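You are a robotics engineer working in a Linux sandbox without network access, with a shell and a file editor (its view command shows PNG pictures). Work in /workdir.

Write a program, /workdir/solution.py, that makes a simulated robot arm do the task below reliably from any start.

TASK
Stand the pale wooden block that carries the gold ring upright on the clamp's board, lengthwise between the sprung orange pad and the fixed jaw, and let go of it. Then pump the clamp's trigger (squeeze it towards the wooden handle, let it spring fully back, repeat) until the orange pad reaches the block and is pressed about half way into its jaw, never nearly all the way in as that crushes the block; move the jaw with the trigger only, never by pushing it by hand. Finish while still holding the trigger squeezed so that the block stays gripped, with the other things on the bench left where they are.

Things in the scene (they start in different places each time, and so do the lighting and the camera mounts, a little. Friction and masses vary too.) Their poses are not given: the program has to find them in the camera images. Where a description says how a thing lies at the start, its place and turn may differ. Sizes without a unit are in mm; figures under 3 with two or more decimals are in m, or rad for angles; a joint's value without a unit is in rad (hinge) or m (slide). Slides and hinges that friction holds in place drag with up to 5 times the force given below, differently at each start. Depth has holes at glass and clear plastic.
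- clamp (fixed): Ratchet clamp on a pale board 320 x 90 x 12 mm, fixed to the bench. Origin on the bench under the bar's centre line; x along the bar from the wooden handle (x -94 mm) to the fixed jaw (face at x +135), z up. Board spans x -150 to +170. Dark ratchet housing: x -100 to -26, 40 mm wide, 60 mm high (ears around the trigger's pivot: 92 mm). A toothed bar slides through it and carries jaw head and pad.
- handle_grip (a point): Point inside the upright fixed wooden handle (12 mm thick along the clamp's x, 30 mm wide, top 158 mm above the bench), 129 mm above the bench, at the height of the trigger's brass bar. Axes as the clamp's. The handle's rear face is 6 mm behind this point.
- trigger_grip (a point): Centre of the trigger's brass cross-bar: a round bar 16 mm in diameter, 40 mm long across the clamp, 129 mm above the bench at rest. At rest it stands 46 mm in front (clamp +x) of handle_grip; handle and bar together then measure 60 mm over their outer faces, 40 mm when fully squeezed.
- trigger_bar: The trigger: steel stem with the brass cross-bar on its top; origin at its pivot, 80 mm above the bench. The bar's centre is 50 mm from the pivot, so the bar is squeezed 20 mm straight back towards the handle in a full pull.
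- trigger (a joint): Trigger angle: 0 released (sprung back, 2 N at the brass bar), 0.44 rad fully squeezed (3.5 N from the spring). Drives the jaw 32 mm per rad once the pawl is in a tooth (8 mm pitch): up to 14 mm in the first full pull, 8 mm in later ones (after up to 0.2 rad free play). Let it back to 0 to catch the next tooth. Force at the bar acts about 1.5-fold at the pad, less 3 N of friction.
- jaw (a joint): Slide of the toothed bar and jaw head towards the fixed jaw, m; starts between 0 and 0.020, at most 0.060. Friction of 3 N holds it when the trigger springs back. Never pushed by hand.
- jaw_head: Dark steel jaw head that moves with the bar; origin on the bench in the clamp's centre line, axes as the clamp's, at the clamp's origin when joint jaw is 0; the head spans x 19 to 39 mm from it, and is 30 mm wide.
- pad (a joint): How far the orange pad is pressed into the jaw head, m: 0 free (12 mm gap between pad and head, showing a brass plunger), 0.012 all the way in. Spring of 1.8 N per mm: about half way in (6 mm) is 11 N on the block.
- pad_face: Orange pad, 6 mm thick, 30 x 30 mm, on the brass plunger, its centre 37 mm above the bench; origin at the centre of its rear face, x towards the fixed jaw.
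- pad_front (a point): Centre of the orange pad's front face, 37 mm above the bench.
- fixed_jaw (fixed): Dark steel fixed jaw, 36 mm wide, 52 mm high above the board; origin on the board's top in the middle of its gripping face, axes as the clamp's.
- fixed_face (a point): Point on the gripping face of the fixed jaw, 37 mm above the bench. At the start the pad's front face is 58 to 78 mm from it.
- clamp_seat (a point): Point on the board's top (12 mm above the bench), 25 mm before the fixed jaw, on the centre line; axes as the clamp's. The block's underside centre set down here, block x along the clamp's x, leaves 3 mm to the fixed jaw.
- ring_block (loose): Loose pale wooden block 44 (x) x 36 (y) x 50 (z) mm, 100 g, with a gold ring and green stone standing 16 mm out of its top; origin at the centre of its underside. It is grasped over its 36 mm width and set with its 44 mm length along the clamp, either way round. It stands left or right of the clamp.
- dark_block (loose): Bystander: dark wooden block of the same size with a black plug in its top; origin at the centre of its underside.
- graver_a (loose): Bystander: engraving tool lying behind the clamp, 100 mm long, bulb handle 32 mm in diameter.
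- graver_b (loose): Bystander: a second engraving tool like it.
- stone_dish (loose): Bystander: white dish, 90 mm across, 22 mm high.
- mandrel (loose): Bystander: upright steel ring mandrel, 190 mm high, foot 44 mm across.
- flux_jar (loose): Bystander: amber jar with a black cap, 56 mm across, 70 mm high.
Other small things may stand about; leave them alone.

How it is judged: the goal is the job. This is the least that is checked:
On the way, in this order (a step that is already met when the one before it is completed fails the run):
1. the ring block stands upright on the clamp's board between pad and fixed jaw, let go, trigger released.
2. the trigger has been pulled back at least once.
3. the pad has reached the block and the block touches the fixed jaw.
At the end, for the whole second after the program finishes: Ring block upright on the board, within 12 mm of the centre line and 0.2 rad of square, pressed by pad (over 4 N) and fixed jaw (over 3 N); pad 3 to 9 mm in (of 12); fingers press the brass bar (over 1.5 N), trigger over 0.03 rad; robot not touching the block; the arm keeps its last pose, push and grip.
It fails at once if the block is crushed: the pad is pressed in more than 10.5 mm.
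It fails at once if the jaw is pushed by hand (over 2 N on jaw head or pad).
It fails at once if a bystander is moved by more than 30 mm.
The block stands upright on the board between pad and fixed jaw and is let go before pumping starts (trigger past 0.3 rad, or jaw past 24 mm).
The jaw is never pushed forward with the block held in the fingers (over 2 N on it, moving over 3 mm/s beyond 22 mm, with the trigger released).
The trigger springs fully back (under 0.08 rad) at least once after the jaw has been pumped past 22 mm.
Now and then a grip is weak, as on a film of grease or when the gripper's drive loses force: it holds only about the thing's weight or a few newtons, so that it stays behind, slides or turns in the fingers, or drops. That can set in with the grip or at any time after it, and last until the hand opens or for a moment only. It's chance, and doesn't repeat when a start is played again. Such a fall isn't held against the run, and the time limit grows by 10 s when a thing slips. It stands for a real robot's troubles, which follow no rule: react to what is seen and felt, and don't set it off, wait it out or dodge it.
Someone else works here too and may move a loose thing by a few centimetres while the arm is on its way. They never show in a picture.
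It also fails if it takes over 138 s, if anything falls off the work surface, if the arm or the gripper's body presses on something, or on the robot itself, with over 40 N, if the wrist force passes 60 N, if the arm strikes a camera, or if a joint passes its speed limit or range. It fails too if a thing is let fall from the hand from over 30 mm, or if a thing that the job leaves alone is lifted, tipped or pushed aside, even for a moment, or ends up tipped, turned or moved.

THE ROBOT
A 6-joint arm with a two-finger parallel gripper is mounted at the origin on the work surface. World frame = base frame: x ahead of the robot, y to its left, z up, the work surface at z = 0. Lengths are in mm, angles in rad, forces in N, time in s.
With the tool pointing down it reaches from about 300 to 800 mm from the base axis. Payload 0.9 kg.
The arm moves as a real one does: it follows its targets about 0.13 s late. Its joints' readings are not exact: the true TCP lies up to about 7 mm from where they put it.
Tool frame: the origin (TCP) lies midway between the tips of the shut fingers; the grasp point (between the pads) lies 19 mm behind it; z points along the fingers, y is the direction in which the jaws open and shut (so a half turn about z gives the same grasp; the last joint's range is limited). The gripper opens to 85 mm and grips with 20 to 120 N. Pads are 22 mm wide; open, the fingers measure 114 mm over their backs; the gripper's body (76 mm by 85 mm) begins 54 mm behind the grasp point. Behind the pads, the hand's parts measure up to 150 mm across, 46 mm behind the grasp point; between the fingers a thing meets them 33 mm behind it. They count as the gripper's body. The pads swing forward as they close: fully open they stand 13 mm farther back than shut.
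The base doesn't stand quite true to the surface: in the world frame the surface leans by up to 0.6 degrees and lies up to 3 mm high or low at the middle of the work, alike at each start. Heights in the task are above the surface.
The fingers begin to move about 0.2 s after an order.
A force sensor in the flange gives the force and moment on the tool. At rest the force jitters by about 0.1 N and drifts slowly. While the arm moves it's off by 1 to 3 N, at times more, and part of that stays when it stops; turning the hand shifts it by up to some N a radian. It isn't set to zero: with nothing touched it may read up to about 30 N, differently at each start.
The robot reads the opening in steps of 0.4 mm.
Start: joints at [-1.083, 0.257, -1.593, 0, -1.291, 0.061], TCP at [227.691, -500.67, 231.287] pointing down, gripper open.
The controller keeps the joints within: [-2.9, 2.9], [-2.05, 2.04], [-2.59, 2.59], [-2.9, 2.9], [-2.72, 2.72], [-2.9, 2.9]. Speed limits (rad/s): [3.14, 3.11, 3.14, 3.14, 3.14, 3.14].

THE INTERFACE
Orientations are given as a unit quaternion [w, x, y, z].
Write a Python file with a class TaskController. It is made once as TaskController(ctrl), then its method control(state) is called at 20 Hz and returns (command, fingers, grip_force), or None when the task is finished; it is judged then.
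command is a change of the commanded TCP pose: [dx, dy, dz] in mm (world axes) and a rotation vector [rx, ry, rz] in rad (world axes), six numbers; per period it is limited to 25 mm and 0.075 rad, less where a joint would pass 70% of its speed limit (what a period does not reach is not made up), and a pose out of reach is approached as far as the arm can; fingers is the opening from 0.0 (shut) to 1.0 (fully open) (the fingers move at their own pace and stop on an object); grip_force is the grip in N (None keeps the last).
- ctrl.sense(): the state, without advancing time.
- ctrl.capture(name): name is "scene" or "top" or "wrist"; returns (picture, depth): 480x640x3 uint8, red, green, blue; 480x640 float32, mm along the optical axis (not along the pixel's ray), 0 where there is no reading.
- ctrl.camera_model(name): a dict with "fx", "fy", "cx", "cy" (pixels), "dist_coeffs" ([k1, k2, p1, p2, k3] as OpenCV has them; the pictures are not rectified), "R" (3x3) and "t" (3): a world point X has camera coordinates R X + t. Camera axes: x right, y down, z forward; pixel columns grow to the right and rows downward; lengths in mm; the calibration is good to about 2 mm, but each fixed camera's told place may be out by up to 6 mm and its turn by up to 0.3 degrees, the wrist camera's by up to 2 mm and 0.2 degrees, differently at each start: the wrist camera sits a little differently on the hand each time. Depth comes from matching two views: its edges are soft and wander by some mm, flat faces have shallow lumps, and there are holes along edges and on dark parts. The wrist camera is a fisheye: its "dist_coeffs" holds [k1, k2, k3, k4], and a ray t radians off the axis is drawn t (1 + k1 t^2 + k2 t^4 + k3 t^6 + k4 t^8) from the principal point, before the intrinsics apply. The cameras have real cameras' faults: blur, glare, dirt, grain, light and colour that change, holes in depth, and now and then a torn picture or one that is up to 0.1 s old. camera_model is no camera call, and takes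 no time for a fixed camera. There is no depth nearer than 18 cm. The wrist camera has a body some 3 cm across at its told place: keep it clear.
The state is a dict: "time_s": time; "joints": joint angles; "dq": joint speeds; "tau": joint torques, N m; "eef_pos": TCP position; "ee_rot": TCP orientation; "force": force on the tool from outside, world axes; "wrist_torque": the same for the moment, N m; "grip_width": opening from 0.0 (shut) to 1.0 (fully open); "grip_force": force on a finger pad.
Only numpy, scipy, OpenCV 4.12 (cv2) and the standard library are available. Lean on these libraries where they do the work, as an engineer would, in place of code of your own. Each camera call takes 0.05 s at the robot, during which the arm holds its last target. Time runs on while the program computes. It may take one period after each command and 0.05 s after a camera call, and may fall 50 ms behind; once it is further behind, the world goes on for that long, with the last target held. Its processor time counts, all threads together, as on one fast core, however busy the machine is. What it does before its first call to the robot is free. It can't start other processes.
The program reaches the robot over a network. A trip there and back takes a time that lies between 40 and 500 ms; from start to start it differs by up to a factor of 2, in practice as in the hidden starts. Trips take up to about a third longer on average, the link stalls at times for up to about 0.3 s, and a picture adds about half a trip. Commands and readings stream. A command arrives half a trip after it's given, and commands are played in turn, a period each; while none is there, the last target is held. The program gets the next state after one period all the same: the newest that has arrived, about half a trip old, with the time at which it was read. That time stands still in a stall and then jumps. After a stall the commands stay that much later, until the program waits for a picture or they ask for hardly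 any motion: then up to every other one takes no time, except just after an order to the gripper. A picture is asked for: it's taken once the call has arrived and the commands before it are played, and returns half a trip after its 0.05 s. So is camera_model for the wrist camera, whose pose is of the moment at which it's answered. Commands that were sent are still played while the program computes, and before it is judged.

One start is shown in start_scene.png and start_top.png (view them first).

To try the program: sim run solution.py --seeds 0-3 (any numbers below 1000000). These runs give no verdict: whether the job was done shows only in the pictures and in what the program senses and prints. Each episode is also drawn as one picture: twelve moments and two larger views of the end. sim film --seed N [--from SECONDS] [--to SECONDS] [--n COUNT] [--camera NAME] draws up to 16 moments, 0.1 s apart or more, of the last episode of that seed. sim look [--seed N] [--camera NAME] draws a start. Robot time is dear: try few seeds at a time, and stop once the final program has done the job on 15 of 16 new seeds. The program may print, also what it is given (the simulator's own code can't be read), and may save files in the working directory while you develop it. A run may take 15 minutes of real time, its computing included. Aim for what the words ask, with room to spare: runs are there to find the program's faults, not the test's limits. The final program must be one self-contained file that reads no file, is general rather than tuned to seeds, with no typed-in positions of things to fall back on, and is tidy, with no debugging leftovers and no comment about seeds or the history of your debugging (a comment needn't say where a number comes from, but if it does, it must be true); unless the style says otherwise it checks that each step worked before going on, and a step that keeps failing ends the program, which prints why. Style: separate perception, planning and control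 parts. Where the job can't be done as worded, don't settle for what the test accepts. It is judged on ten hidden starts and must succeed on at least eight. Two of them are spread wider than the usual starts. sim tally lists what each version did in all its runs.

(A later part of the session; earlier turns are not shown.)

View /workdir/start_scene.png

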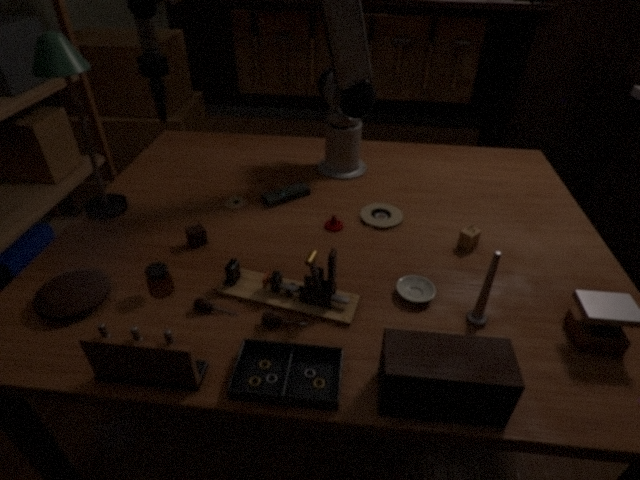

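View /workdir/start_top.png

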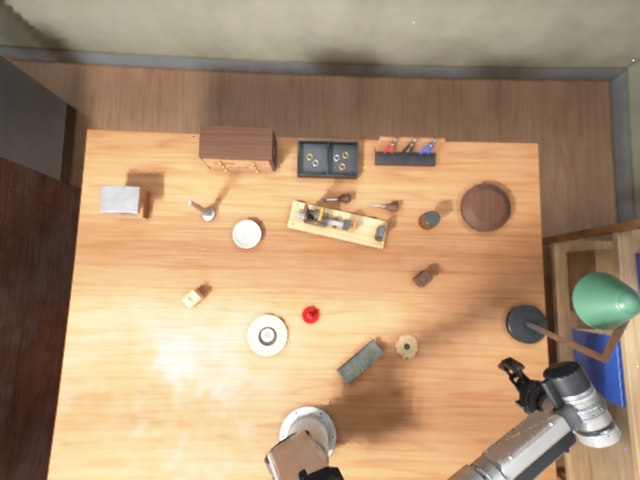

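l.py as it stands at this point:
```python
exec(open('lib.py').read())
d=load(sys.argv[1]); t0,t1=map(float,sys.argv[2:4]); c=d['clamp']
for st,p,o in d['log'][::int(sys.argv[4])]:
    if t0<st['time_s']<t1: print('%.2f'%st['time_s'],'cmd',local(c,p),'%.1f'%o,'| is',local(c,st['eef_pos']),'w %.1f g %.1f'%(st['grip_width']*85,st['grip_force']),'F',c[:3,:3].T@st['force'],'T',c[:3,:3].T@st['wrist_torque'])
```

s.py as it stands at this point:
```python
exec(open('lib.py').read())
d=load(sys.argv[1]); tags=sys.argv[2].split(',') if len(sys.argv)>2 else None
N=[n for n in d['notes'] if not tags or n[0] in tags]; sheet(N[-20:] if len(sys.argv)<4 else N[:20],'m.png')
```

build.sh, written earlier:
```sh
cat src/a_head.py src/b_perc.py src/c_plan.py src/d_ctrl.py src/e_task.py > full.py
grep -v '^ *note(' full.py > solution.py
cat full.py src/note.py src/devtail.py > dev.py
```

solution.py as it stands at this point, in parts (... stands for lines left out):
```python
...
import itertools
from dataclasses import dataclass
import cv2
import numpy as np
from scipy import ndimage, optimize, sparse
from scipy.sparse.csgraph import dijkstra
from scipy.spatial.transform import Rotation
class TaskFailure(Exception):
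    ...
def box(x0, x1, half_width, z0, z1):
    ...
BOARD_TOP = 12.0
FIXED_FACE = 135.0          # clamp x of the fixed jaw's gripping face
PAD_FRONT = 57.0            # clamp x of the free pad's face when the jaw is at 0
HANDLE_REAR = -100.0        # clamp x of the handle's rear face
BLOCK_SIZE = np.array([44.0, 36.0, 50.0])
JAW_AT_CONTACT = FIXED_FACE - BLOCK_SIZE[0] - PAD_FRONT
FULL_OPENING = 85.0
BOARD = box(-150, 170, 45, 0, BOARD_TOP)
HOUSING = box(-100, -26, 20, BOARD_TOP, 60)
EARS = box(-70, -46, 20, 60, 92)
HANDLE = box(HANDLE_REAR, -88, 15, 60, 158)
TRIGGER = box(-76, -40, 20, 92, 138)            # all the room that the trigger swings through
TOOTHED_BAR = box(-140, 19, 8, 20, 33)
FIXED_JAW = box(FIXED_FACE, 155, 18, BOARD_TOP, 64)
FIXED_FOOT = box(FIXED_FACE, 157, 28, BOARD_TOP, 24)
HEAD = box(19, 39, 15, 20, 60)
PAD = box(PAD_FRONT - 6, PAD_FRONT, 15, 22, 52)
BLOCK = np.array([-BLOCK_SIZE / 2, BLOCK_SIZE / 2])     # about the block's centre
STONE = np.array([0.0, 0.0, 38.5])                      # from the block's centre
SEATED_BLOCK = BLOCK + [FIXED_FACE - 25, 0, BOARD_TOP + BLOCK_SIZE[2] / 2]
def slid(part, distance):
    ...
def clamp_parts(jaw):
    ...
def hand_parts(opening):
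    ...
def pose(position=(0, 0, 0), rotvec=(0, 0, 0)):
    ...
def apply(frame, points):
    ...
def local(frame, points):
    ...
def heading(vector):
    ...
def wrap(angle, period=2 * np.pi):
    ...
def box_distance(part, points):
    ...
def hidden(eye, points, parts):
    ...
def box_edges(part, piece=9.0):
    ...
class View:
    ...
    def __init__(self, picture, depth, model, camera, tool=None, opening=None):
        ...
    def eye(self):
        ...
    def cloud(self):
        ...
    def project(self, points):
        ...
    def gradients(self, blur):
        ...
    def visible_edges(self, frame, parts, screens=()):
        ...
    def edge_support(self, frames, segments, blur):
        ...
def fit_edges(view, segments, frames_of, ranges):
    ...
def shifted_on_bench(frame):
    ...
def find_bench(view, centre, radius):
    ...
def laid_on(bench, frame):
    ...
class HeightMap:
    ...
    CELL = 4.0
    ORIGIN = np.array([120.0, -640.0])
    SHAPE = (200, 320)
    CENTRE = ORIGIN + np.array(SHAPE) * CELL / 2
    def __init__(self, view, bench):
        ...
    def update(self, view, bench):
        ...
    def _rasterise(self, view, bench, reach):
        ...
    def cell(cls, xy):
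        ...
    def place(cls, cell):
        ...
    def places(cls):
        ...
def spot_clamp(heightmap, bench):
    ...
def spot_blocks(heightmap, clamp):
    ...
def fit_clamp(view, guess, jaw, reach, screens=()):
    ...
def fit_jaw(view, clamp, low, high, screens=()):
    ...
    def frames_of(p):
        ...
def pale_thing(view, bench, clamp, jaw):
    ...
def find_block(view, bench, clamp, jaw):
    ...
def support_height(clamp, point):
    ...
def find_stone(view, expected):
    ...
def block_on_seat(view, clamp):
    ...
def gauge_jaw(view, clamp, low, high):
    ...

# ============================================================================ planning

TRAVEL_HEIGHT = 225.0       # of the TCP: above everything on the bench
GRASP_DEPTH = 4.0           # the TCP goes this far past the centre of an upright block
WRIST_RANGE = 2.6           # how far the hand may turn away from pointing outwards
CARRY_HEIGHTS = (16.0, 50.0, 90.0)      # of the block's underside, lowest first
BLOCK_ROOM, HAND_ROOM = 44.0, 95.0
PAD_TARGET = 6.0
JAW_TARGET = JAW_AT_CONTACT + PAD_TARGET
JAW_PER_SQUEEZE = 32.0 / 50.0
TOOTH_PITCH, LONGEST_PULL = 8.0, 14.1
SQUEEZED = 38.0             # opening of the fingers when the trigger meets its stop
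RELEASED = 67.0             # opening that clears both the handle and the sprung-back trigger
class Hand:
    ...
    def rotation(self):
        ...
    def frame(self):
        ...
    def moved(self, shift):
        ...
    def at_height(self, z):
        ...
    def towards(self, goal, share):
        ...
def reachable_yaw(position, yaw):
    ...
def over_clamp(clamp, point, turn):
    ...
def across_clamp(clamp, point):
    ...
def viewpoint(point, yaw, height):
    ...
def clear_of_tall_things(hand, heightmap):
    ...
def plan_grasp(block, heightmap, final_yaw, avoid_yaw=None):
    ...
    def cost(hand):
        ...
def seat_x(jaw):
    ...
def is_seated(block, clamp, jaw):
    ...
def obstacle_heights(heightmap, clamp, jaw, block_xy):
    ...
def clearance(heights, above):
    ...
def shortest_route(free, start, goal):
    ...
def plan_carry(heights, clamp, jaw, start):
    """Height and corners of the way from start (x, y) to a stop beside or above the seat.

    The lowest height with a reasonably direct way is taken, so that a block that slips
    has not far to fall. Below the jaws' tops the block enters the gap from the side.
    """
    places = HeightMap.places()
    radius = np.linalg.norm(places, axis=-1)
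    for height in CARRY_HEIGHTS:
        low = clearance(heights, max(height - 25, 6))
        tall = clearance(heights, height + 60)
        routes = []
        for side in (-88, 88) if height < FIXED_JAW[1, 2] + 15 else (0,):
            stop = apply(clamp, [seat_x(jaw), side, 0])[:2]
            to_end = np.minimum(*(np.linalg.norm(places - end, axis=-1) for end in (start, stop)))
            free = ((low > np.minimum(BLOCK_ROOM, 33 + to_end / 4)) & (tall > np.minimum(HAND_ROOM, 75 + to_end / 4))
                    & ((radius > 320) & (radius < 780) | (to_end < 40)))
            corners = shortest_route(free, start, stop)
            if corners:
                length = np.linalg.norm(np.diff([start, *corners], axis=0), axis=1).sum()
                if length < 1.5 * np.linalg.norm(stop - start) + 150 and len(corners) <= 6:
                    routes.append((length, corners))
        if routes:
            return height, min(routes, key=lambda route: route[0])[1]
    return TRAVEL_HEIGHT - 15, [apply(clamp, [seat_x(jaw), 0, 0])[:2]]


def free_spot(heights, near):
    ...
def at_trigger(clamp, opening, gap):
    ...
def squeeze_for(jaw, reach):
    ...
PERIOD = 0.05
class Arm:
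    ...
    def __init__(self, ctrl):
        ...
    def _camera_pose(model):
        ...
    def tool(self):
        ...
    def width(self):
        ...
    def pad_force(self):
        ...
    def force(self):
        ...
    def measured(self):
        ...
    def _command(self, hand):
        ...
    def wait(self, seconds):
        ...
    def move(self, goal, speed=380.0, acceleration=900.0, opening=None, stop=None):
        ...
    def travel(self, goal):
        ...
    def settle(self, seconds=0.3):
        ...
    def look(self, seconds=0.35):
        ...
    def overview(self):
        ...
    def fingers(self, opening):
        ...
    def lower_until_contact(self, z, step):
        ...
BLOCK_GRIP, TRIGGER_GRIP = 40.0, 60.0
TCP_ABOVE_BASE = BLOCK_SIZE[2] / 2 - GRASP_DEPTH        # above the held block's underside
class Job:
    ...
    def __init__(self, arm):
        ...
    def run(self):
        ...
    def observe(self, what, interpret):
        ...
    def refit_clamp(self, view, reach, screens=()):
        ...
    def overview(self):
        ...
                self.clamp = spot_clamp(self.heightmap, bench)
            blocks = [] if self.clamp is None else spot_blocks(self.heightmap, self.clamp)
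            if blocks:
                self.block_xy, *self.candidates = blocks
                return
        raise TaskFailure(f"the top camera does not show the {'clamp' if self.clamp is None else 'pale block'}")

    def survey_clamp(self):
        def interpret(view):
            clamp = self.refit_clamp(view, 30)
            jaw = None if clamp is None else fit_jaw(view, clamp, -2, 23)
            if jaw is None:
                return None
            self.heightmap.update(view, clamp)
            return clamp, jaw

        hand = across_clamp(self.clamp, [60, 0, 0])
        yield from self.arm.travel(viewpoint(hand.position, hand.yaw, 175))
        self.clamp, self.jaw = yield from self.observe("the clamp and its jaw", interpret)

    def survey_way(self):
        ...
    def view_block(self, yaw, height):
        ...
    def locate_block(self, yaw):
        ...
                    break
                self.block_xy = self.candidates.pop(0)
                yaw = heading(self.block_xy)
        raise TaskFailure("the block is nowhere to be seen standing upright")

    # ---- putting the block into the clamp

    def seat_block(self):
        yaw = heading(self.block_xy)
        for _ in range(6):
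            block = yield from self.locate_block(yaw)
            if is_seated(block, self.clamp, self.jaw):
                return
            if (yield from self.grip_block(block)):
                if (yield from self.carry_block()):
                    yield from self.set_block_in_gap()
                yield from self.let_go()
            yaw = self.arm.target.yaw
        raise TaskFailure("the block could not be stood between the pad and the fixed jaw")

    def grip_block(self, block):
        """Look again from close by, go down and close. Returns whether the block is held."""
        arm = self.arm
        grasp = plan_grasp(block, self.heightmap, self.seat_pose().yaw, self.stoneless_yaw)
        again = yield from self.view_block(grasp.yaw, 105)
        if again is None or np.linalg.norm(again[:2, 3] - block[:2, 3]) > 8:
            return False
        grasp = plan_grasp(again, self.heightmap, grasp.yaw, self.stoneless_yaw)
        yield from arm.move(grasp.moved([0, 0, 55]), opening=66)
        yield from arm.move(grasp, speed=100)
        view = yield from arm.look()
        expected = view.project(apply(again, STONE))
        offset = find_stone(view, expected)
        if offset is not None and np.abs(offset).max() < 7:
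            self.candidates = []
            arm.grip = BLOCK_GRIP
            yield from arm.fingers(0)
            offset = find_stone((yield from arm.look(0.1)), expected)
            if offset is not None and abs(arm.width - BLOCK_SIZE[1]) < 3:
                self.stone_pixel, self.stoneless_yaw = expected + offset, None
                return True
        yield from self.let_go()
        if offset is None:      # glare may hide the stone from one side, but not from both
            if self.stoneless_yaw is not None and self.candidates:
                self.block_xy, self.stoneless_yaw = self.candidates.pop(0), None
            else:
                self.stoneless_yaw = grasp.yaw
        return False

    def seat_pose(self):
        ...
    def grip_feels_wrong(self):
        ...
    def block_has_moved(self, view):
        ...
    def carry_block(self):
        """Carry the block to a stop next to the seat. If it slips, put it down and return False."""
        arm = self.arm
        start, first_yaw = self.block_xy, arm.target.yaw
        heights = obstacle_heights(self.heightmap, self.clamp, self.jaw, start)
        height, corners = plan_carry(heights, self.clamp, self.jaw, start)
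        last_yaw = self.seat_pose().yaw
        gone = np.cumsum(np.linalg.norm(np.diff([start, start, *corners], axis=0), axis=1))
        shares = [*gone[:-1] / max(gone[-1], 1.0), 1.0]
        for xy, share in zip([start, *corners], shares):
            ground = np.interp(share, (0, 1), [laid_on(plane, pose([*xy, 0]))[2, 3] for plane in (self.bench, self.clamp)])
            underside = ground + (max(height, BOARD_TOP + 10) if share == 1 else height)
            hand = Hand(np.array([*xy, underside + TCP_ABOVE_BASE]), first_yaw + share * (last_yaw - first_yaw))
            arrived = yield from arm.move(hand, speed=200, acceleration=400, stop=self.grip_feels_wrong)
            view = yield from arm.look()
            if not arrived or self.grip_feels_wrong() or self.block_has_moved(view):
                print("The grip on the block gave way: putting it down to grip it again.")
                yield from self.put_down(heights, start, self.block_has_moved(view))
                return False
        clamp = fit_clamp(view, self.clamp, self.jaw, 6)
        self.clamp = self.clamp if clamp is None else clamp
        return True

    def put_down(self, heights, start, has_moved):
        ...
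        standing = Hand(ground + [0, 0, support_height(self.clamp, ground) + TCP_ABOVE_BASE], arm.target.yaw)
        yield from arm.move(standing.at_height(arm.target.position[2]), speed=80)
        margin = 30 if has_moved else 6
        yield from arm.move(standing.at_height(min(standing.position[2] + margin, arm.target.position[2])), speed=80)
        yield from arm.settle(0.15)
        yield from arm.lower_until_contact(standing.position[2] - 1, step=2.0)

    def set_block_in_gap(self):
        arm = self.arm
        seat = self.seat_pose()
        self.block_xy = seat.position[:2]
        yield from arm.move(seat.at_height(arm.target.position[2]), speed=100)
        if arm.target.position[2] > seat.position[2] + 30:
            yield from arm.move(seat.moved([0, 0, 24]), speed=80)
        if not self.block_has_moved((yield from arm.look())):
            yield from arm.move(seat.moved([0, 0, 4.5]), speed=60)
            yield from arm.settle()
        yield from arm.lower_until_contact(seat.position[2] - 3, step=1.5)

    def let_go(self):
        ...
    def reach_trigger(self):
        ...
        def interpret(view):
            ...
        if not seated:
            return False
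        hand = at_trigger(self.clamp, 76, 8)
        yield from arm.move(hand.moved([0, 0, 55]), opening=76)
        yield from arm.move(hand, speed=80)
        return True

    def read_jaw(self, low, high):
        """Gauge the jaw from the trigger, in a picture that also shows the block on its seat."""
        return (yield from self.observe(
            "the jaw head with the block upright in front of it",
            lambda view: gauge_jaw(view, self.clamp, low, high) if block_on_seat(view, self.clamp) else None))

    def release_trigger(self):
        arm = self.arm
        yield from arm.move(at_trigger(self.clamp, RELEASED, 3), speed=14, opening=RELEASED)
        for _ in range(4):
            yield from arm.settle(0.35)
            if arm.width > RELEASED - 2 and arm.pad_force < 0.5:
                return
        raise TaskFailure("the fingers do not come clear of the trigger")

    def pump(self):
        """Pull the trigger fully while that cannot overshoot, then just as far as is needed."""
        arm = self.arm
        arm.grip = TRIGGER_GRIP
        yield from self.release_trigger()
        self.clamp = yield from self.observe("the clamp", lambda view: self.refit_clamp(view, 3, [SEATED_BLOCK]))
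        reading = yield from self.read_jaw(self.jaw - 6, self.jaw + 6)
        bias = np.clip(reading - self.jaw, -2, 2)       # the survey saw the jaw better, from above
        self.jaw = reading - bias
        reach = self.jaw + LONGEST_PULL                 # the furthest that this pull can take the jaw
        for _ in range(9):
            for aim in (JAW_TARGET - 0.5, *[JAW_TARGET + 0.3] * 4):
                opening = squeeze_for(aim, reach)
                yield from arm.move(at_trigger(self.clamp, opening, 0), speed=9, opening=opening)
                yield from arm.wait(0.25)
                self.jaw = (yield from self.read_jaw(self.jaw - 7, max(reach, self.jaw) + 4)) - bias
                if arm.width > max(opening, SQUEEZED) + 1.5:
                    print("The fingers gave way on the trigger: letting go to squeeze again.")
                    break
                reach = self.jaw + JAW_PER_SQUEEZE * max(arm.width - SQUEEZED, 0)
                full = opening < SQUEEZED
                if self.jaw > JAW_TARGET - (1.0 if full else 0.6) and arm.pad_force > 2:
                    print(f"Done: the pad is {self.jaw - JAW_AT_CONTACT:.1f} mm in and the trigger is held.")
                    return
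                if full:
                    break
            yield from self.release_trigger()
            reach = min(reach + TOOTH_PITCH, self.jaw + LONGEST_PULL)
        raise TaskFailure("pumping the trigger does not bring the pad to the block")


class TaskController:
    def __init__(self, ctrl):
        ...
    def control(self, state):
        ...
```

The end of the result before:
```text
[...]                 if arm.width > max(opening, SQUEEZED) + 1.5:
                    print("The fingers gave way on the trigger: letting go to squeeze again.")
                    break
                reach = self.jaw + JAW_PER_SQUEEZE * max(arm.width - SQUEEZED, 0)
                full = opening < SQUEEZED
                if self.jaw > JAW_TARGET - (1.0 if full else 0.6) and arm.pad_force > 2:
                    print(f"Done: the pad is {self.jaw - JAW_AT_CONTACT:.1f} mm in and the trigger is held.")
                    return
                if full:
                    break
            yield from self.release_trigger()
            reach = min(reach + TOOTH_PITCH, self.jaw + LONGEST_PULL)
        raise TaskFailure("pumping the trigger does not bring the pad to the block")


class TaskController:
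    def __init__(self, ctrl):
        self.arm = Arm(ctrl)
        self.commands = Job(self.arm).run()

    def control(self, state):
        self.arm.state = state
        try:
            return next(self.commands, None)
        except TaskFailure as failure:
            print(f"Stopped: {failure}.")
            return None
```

```bash
cd /workdir; python3 - <<'E'
def sub(f,a,b):
    s=open(f).read(); assert a in s,(f,a); open(f,'w').write(s.replace(a,b))
t='src/e_task.py'; s=open(t).read()
i,j=s.index("    def read_jaw"),s.index("    def release_trigger")
s=s[:i]+'''    def read_jaw(self, expected, low, high):
        """Gauge the jaw from the trigger. An unexpected reading must be borne out by another."""
        def interpret(view):
            return gauge_jaw(view, self.clamp, low, high) if block_on_seat(view, self.clamp) else None

        earlier = [expected]
        for _ in range(4):
            reading = yield from self.observe("the jaw head with the block upright before it", interpret)
            if min(abs(reading - other) for other in earlier) < 1.5:
                return reading
            earlier.append(reading)
        raise TaskFailure("the readings of the jaw's travel do not agree")

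'''+s[j:]
open(t,'w').write(s)
sub(t,"self.read_jaw(self.jaw - 6, self.jaw + 6)","self.read_jaw(self.jaw, self.jaw - 9, self.jaw + 9)")
sub(t,'''        bias = np.clip(reading - self.jaw, -2, 2)       # the survey saw the jaw better, from above
''','''        # The survey saw the jaw better, from above, so a small difference is this view's error.
        bias = np.clip(reading - self.jaw, -2, 2) if abs(reading - self.jaw) < 3 else 0.0
''')
sub(t,"LONGEST_PULL                 # the","LONGEST_PULL     # the")
sub(t,'''                self.jaw = (yield from self.read_jaw(self.jaw - 7, max(reach, self.jaw) + 4)) - bias
''','''                reading = yield from self.read_jaw(min(aim, reach) + bias, self.jaw - 7, max(reach, self.jaw) + 4)
                self.jaw = reading - bias
''')
sub(t,"np.abs(offset).max() < 7:","(np.abs(offset) < (7, 5)).all():")
sub(t,"glare may hide the stone from one side, but not from both","in case glare hides the stone, try from the other side first")
sub(t,'''            ground = np.interp(share, (0, 1), [laid_on(plane, pose([*xy, 0]))[2, 3] for plane in (self.bench, self.clamp)])
''','''            levels = [laid_on(plane, pose([*xy, 0]))[2, 3] for plane in (self.bench, self.clamp)]
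            ground = np.interp(share, (0, 1), levels)
''')
sub(t,"    def seat_block(self):\n",'    def seat_block(self):\n        """Fetch the block, again if need be, until it is seen standing free in the gap."""\n')
sub(t,"    def set_block_in_gap(self):\n",'    def set_block_in_gap(self):\n        """Bring the held block over the seat and lower it until it touches the board."""\n')
sub(t,"    def survey_clamp(self):\n",'    def survey_clamp(self):\n        """Measure the clamp\'s pose and the jaw\'s travel from above with the wrist camera."""\n')
sub('src/c_plan.py',"clearance(heights, height + 60)","clearance(heights, min(height + 60, 100))")
sub('src/c_plan.py',"BLOCK_ROOM, HAND_ROOM = 44.0, 95.0","BLOCK_ROOM, HAND_ROOM = 44.0, 95.0      # kept between the TCP and low or tall things")
E
sh build.sh; grep -n -e DEV -e 'note(' solution.py; sim run solution.py --seeds 100-103
```

```text
seed 100: ran (62.97 s, 1.58 s of it while the program computed)
  peaks (forces smoothed over 0.04 s; joint_speed as a share of its limit): {'wrist_N': 10.76, 'joint_speed': 0.31}
  printed:
    Done: the pad is 5.8 mm in and the trigger is held.
seed 101: ran (63.95 s, 1.51 s of it while the program computed)
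  peaks (forces smoothed over 0.04 s; joint_speed as a share of its limit): {'wrist_N': 18.54, 'joint_speed': 0.37}
  printed:
    Done: the pad is 5.8 mm in and the trigger is held.
seed 102: ran (69.73 s, 1.48 s of it while the program computed)
  peaks (forces smoothed over 0.04 s; joint_speed as a share of its limit): {'wrist_N': 15.17, 'joint_speed': 0.3}; upsets: ['ring_block was moved 26 mm at 9.7 s']
  printed:
    Done: the pad is 5.8 mm in and the trigger is held.
seed 103: ran (61.93 s, 1.57 s of it while the program computed)
  peaks (forces smoothed over 0.04 s; joint_speed as a share of its limit): {'wrist_N': 16.28, 'joint_speed': 0.36}; upsets: ['ring_block was moved 18 mm at 9.1 s']
  printed:
    Done: the pad is 6.0 mm in and the trigger is held.
seed 100 drawn, picture: /workdir/pics/film_20_100.png
seed 101 drawn, picture: /workdir/pics/film_20_101.png
seed 102 drawn, picture: /workdir/pics/film_20_102.png
seed 103 drawn, picture: /workdir/pics/film_20_103.png
4 run
```

```bash
cd /workdir; sim run solution.py --seeds 104-109; cat > e.py <<'E'
import cv2,numpy as np,glob,sys
T=[]
for s in range(int(sys.argv[1]),int(sys.argv[2])+1):
    f=sorted(glob.glob(f'pics/film_*_{s}.png'))[-1]; im=cv2.imread(f)
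    a=cv2.resize(im[870:950,255:435],(480,213),interpolation=cv2.INTER_CUBIC); b=cv2.resize(np.hstack([im[60:180,30:290],im[510:630,930:1190]]),None,fx=1.775,fy=1.775)
    cv2.putText(a,str(s),(3,18),0,.7,(255,255,0),2); T.append(np.hstack([a,b[:213]]))
cv2.imwrite('m.png',np.vstack(T))
E
python3 e.py 100 109
```

View /workdir/m.png

```text
seed 104: ran (55.27 s, 1.29 s of it while the program computed)
  peaks (forces smoothed over 0.04 s; joint_speed as a share of its limit): {'wrist_N': 10.22, 'joint_speed': 0.37}
  printed:
    Done: the pad is 6.4 mm in and the trigger is held.
seed 105: ran (53.93 s, 1.43 s of it while the program computed)
  peaks (forces smoothed over 0.04 s; joint_speed as a share of its limit): {'wrist_N': 9.86, 'joint_speed': 0.33}; upsets: ['ring_block was moved 29 mm at 11.9 s']
  printed:
    Stopped: the fingers do not come clear of the trigger.
seed 106: ran (77.18 s, 1.44 s of it while the program computed)
  peaks (forces smoothed over 0.04 s; joint_speed as a share of its limit): {'wrist_N': 17.23, 'joint_speed': 0.36}
  printed:
    Done: the pad is 6.6 mm in and the trigger is held.
seed 107: ran (81.3 s, 1.8 s of it while the program computed)
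  peaks (forces smoothed over 0.04 s; joint_speed as a share of its limit): {'wrist_N': 15.33, 'joint_speed': 0.37}
  printed:
    The grip on the block gave way: putting it down to grip it again.
    Done: the pad is 6.1 mm in and the trigger is held.
seed 108: ran (67.91 s, 1.62 s of it while the program computed)
  peaks (forces smoothed over 0.04 s; joint_speed as a share of its limit): {'wrist_N': 12.57, 'joint_speed': 0.37}; upsets: ['ring_block was moved 27 mm at 4.0 s']
  printed:
    Done: the pad is 6.1 mm in and the trigger is held.
seed 109: ran (49.87 s, 1.52 s of it while the program computed)
  peaks (forces smoothed over 0.04 s; joint_speed as a share of its limit): {'wrist_N': 21.12, 'joint_speed': 0.38}
  printed:
    Stopped: the fingers do not come clear of the trigger.
seed 104 drawn, picture: /workdir/pics/film_26_104.png
seed 105 drawn, picture: /workdir/pics/film_26_105.png
seed 106 drawn, picture: /workdir/pics/film_26_106.png
seed 107 drawn, picture: /workdir/pics/film_26_107.png
seed 108 drawn, picture: /workdir/pics/film_26_108.png
seed 109 drawn, picture: /workdir/pics/film_26_109.png
6 run
```

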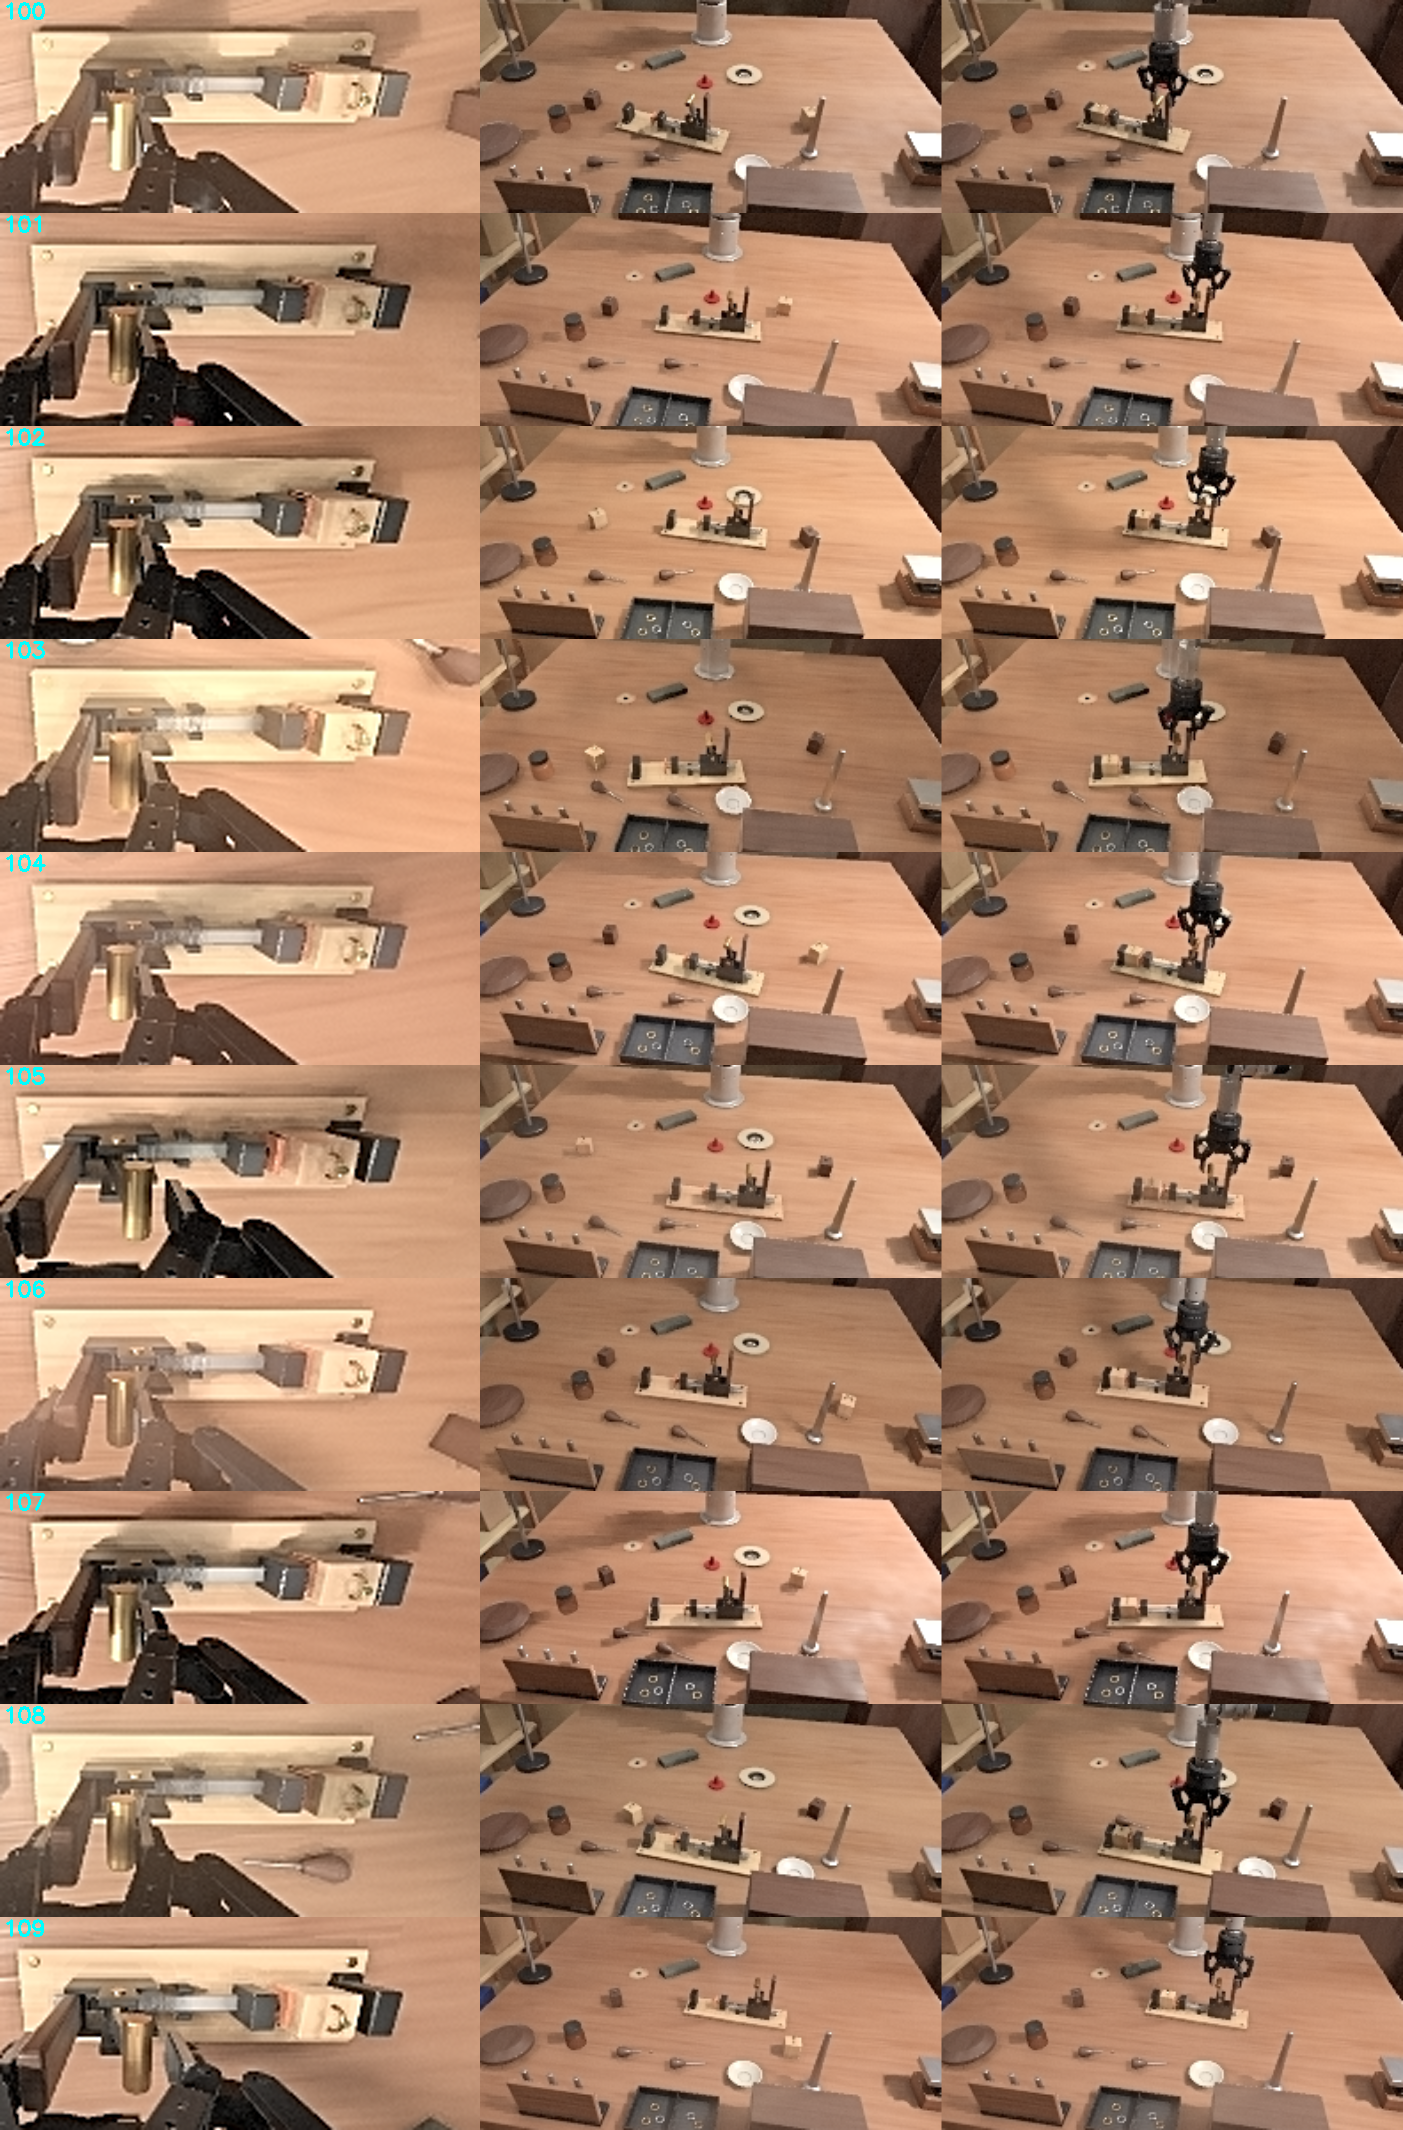

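```bash
cd /workdir; sim run dev.py --seeds 109 > out.txt; tail -14 out.txt; f=$(ls -t data/r*.pkl | head -1); python3 l.py $f 36 60 5 | cut -c1-150 | tail -42; python3 s.py $f clamp
```

View /workdir/m.png

```text
    touch 0.26709586752196657 -1.5 [-5.2   3.12 10.71] 42.18574047088623
        block [ 1.14  0.77  0.03 40.21 31.99 49.71] 1.44
        clamp [ 0.88 -0.68  0.01] 2.06
    seated [104.4   -3.15  36.72] 105.59375 54.875
        clamp [ 3.19  2.63 -0.  ] 1.93
        clamp [ 1.1  -0.52  0.  ] 1.52
        gauge [18.45 94.   94.  ] 0.0
        gauge [24.6 91.  91. ] 0.0
        gauge [ 24.7 105.  105. ] 0.0
    66.8 cmd 37.0 w 37.7 jaw 25.44 g 23.5 [-17.98  -3.39  -4.61]
    Stopped: the fingers do not come clear of the trigger.
    saved data/r216866_313.pkl
seed 109 drawn, picture: /workdir/pics/film_27_109.png
1 run
45.09 cmd [75.   94.9  41.03] 0.0 | is [ -3.19 113.7   38.61] w 35.3 g 39.9 F [-4.22 -2.8  -7.51] T [-0.24  0.13  0.07]
45.34 cmd [99.16 89.16 41.96] 0.0 | is [ 35.76 104.61  40.22] w 35.3 g 39.9 F [-3.42 -3.8  -7.31] T [-0.26  0.09  0.06]
45.59 cmd [103.41  88.15  42.13] 0.0 | is [73.74 95.59 41.65] w 35.3 g 39.9 F [-2.86 -3.41 -8.49] T [-0.25  0.1   0.06]
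45.84 cmd [103.41  88.15  42.13] 0.0 | is [98.31 89.68 42.53] w 35.3 g 39.9 F [-2.32 -2.94 -8.55] T [-0.28  0.1   0.06]
46.65 cmd [103.2   81.65  42.03] 0.0 | is [103.41  88.25  42.56] w 35.3 g 39.9 F [-3.24 -3.3  -8.18] T [-0.27  0.13  0.07]
46.90 cmd [102.64  64.04  41.77] 0.0 | is [103.65  88.27  42.83] w 35.3 g 39.9 F [-3.75 -2.56 -7.58] T [-0.25  0.12  0.09]
47.15 cmd [101.87  40.34  41.41] 0.0 | is [104.21  81.9   42.42] w 35.3 g 39.9 F [-3.89 -2.91 -7.31] T [-0.24  0.12  0.06]
47.40 cmd [101.14  17.34  41.06] 0.0 | is [104.28  64.83  42.35] w 35.3 g 39.9 F [-3.46 -3.04 -7.44] T [-0.24  0.12  0.05]
47.64 cmd [100.63   1.63  40.83] 0.0 | is [102.43  42.29  42.12] w 35.3 g 39.9 F [-4.25 -1.95 -8.24] T [-0.24  0.12  0.09]
47.90 cmd [100.5   -2.56  40.77] 0.0 | is [101.37  18.58  41.8 ] w 35.3 g 39.9 F [-3.03 -1.8  -7.69] T [-0.26  0.11  0.07]
48.15 cmd [100.5   -2.56  40.77] 0.0 | is [100.84   2.66  41.55] w 35.3 g 39.9 F [-2.83 -3.52 -7.71] T [-0.28  0.12  0.07]
48.97 cmd [100.5   -2.5   36.66] 0.0 | is [100.74  -2.46  41.18] w 35.3 g 39.9 F [-3.15 -2.56 -7.33] T [-0.25  0.11  0.06]
49.22 cmd [100.5   -2.5   36.66] 0.0 | is [100.81  -2.34  41.41] w 35.3 g 39.9 F [-2.93 -2.41 -7.01] T [-0.23  0.11  0.06]
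49.81 cmd [100.5   -2.48  35.16] 0.0 | is [100.81  -2.21  37.53] w 35.3 g 39.9 F [-3.42 -3.57 -7.63] T [-0.26  0.13  0.06]
50.39 cmd [100.51  -2.45  33.66] 0.0 | is [100.83  -2.4   35.64] w 35.3 g 39.9 F [-3.01 -3.35 -7.08] T [-0.24  0.11  0.05]
50.98 cmd [100.51  -2.43  32.16] 0.0 | is [100.84  -2.39  34.16] w 35.3 g 39.9 F [-3.61 -3.33 -6.96] T [-0.23  0.12  0.07]
51.58 cmd [100.51  -2.41  30.66] 0.0 | is [100.71  -2.36  32.65] w 35.3 g 39.9 F [-3.37 -3.   -7.47] T [-0.26  0.12  0.07]
52.17 cmd [100.51  -2.41  30.66] 66.0 | is [100.69  -2.1   32.44] w 35.3 g 42.2 F [-2.64 -5.56 10.57] T [-0.97  0.04  0.07]
52.42 cmd [100.51  -2.41  30.66] 66.0 | is [100.71  -2.1   32.43] w 35.3 g 42.2 F [-2.64 -5.67 10.49] T [-0.96  0.03  0.07]
53.02 cmd [100.49  -2.64  45.78] 66.0 | is [100.68  -2.08  31.2 ] w 66.1 g 0.0 F [-3.27 -3.48 -6.04] T [-0.22  0.11  0.05]
53.27 cmd [100.43  -3.23  85.54] 66.0 | is [100.72  -2.38  31.04] w 66.1 g 0.0 F [-3.28 -3.34 -6.04] T [-0.23  0.11  0.06]
53.52 cmd [ 99.63  -3.46 101.06] 85.0 | is [101.16  -6.63  41.51] w 66.1 g 0.0 F [-3.99 -3.45 -7.7 ] T [-0.28  0.12  0.07]
53.77 cmd [ 80.88  -3.48 110.75] 85.0 | is [100.83  -4.77  81.56] w 66.1 g 0.0 F [-3.58 -3.62 -6.59] T [-0.24  0.12  0.03]
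54.02 cmd [ 74.37  -3.49 114.12] 85.0 | is [100.    -3.93 100.48] w 66.1 g 0.0 F [-3.03 -3.23 -7.17] T [-0.26  0.1   0.07]
54.27 cmd [ 74.37  -3.49 114.12] 85.0 | is [ 82.64  -3.57 110.1 ] w 84.9 g 0.0 F [-3.05 -3.64 -6.68] T [-0.26  0.14  0.05]
55.12 cmd [ 74.34  -3.84 137.61] 85.0 | is [ 74.49  -3.37 114.63] w 84.9 g 0.0 F [-2.91 -3.26 -6.74] T [-0.25  0.12  0.05]
55.38 cmd [ 74.28  -4.44 177.76] 85.0 | is [ 74.51  -3.55 115.03] w 84.9 g 0.0 F [-3.14 -3.96 -7.3 ] T [-0.26  0.12  0.05]
55.62 cmd [ 73.44  -4.57 186.86] 85.0 | is [ 74.49  -3.89 137.2 ] w 84.9 g 0.0 F [-3.99 -3.98 -7.24] T [-0.25  0.12  0.06]
55.88 cmd [ 64.34  -4.45 186.23] 85.0 | is [ 74.28  -3.58 176.76] w 84.9 g 0.0 F [-2.43 -3.55 -7.62] T [-0.27  0.12  0.06]
56.12 cmd [ 46.37  -4.22 185.  ] 85.0 | is [ 74.28  -4.3  187.4 ] w 84.9 g 0.0 F [-3.25 -3.19 -6.91] T [-0.27  0.12  0.05]
56.38 cmd [ 22.01  -3.9  183.32] 85.0 | is [ 65.83  -4.25 188.3 ] w 84.9 g 0.0 F [-2.33 -2.31 -5.81] T [-0.27  0.09  0.06]
56.62 cmd [ -5.37  -3.54 181.44] 85.0 | is [ 48.49  -4.6  187.65] w 84.9 g 0.0 F [-3.17 -3.83 -6.72] T [-0.26  0.04  0.08]
56.88 cmd [-31.98  -3.2  179.62] 85.0 | is [ 24.64  -4.63 186.02] w 84.9 g 0.0 F [-2.68 -3.11 -6.63] T [-0.28 -0.03  0.08]
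57.12 cmd [-54.15  -2.91 178.09] 85.0 | is [ -2.53  -4.21 184.18] w 84.9 g 0.0 F [ 0.35 -3.5  -6.71] T [-0.28 -0.11  0.08]
57.38 cmd [-68.81  -2.72 177.09] 85.0 | is [-29.16  -3.83 182.36] w 84.9 g 0.0 F [ 0.77 -3.16 -6.78] T [-0.21 -0.15  0.07]
57.62 cmd [-73.93  -2.65 176.73] 85.0 | is [-51.59  -3.54 180.82] w 84.9 g 0.0 F [ 0.44 -3.13 -7.45] T [-0.19 -0.21  0.08]
57.88 cmd [-73.93  -2.65 176.73] 85.0 | is [-66.69  -3.37 179.74] w 84.9 g 0.0 F [-0.12 -2.31 -7.04] T [-0.15 -0.22  0.08]
58.76 cmd [-72.1   -1.06 171.78] 79.1 | is [-73.59  -2.51 177.32] w 84.9 g 0.0 F [ 0.63 -1.82 -6.43] T [-0.13 -0.23  0.06]
59.01 cmd [-71.13  -0.18 166.67] 76.0 | is [-73.62  -2.49 177.3 ] w 84.9 g 0.0 F [ 0.82 -2.06 -6.6 ] T [-0.12 -0.24  0.06]
59.26 cmd [-71.11   0.03 153.09] 76.0 | is [-74.41   0.1  174.23] w 83.0 g 0.0 F [ 0.3  -1.95 -7.13] T [-0.12 -0.22  0.07]
59.51 cmd [-71.09   0.31 133.92] 76.0 | is [-71.95   0.59 167.98] w 76.1 g 0.0 F [-0.04 -1.78 -5.46] T [-0.12 -0.23  0.09]
59.76 cmd [-71.07   0.54 118.53] 76.0 | is [-71.08   0.41 154.41] w 76.1 g 0.0 F [ 1.18 -3.08 -5.52] T [-0.11 -0.21  0.08]
```

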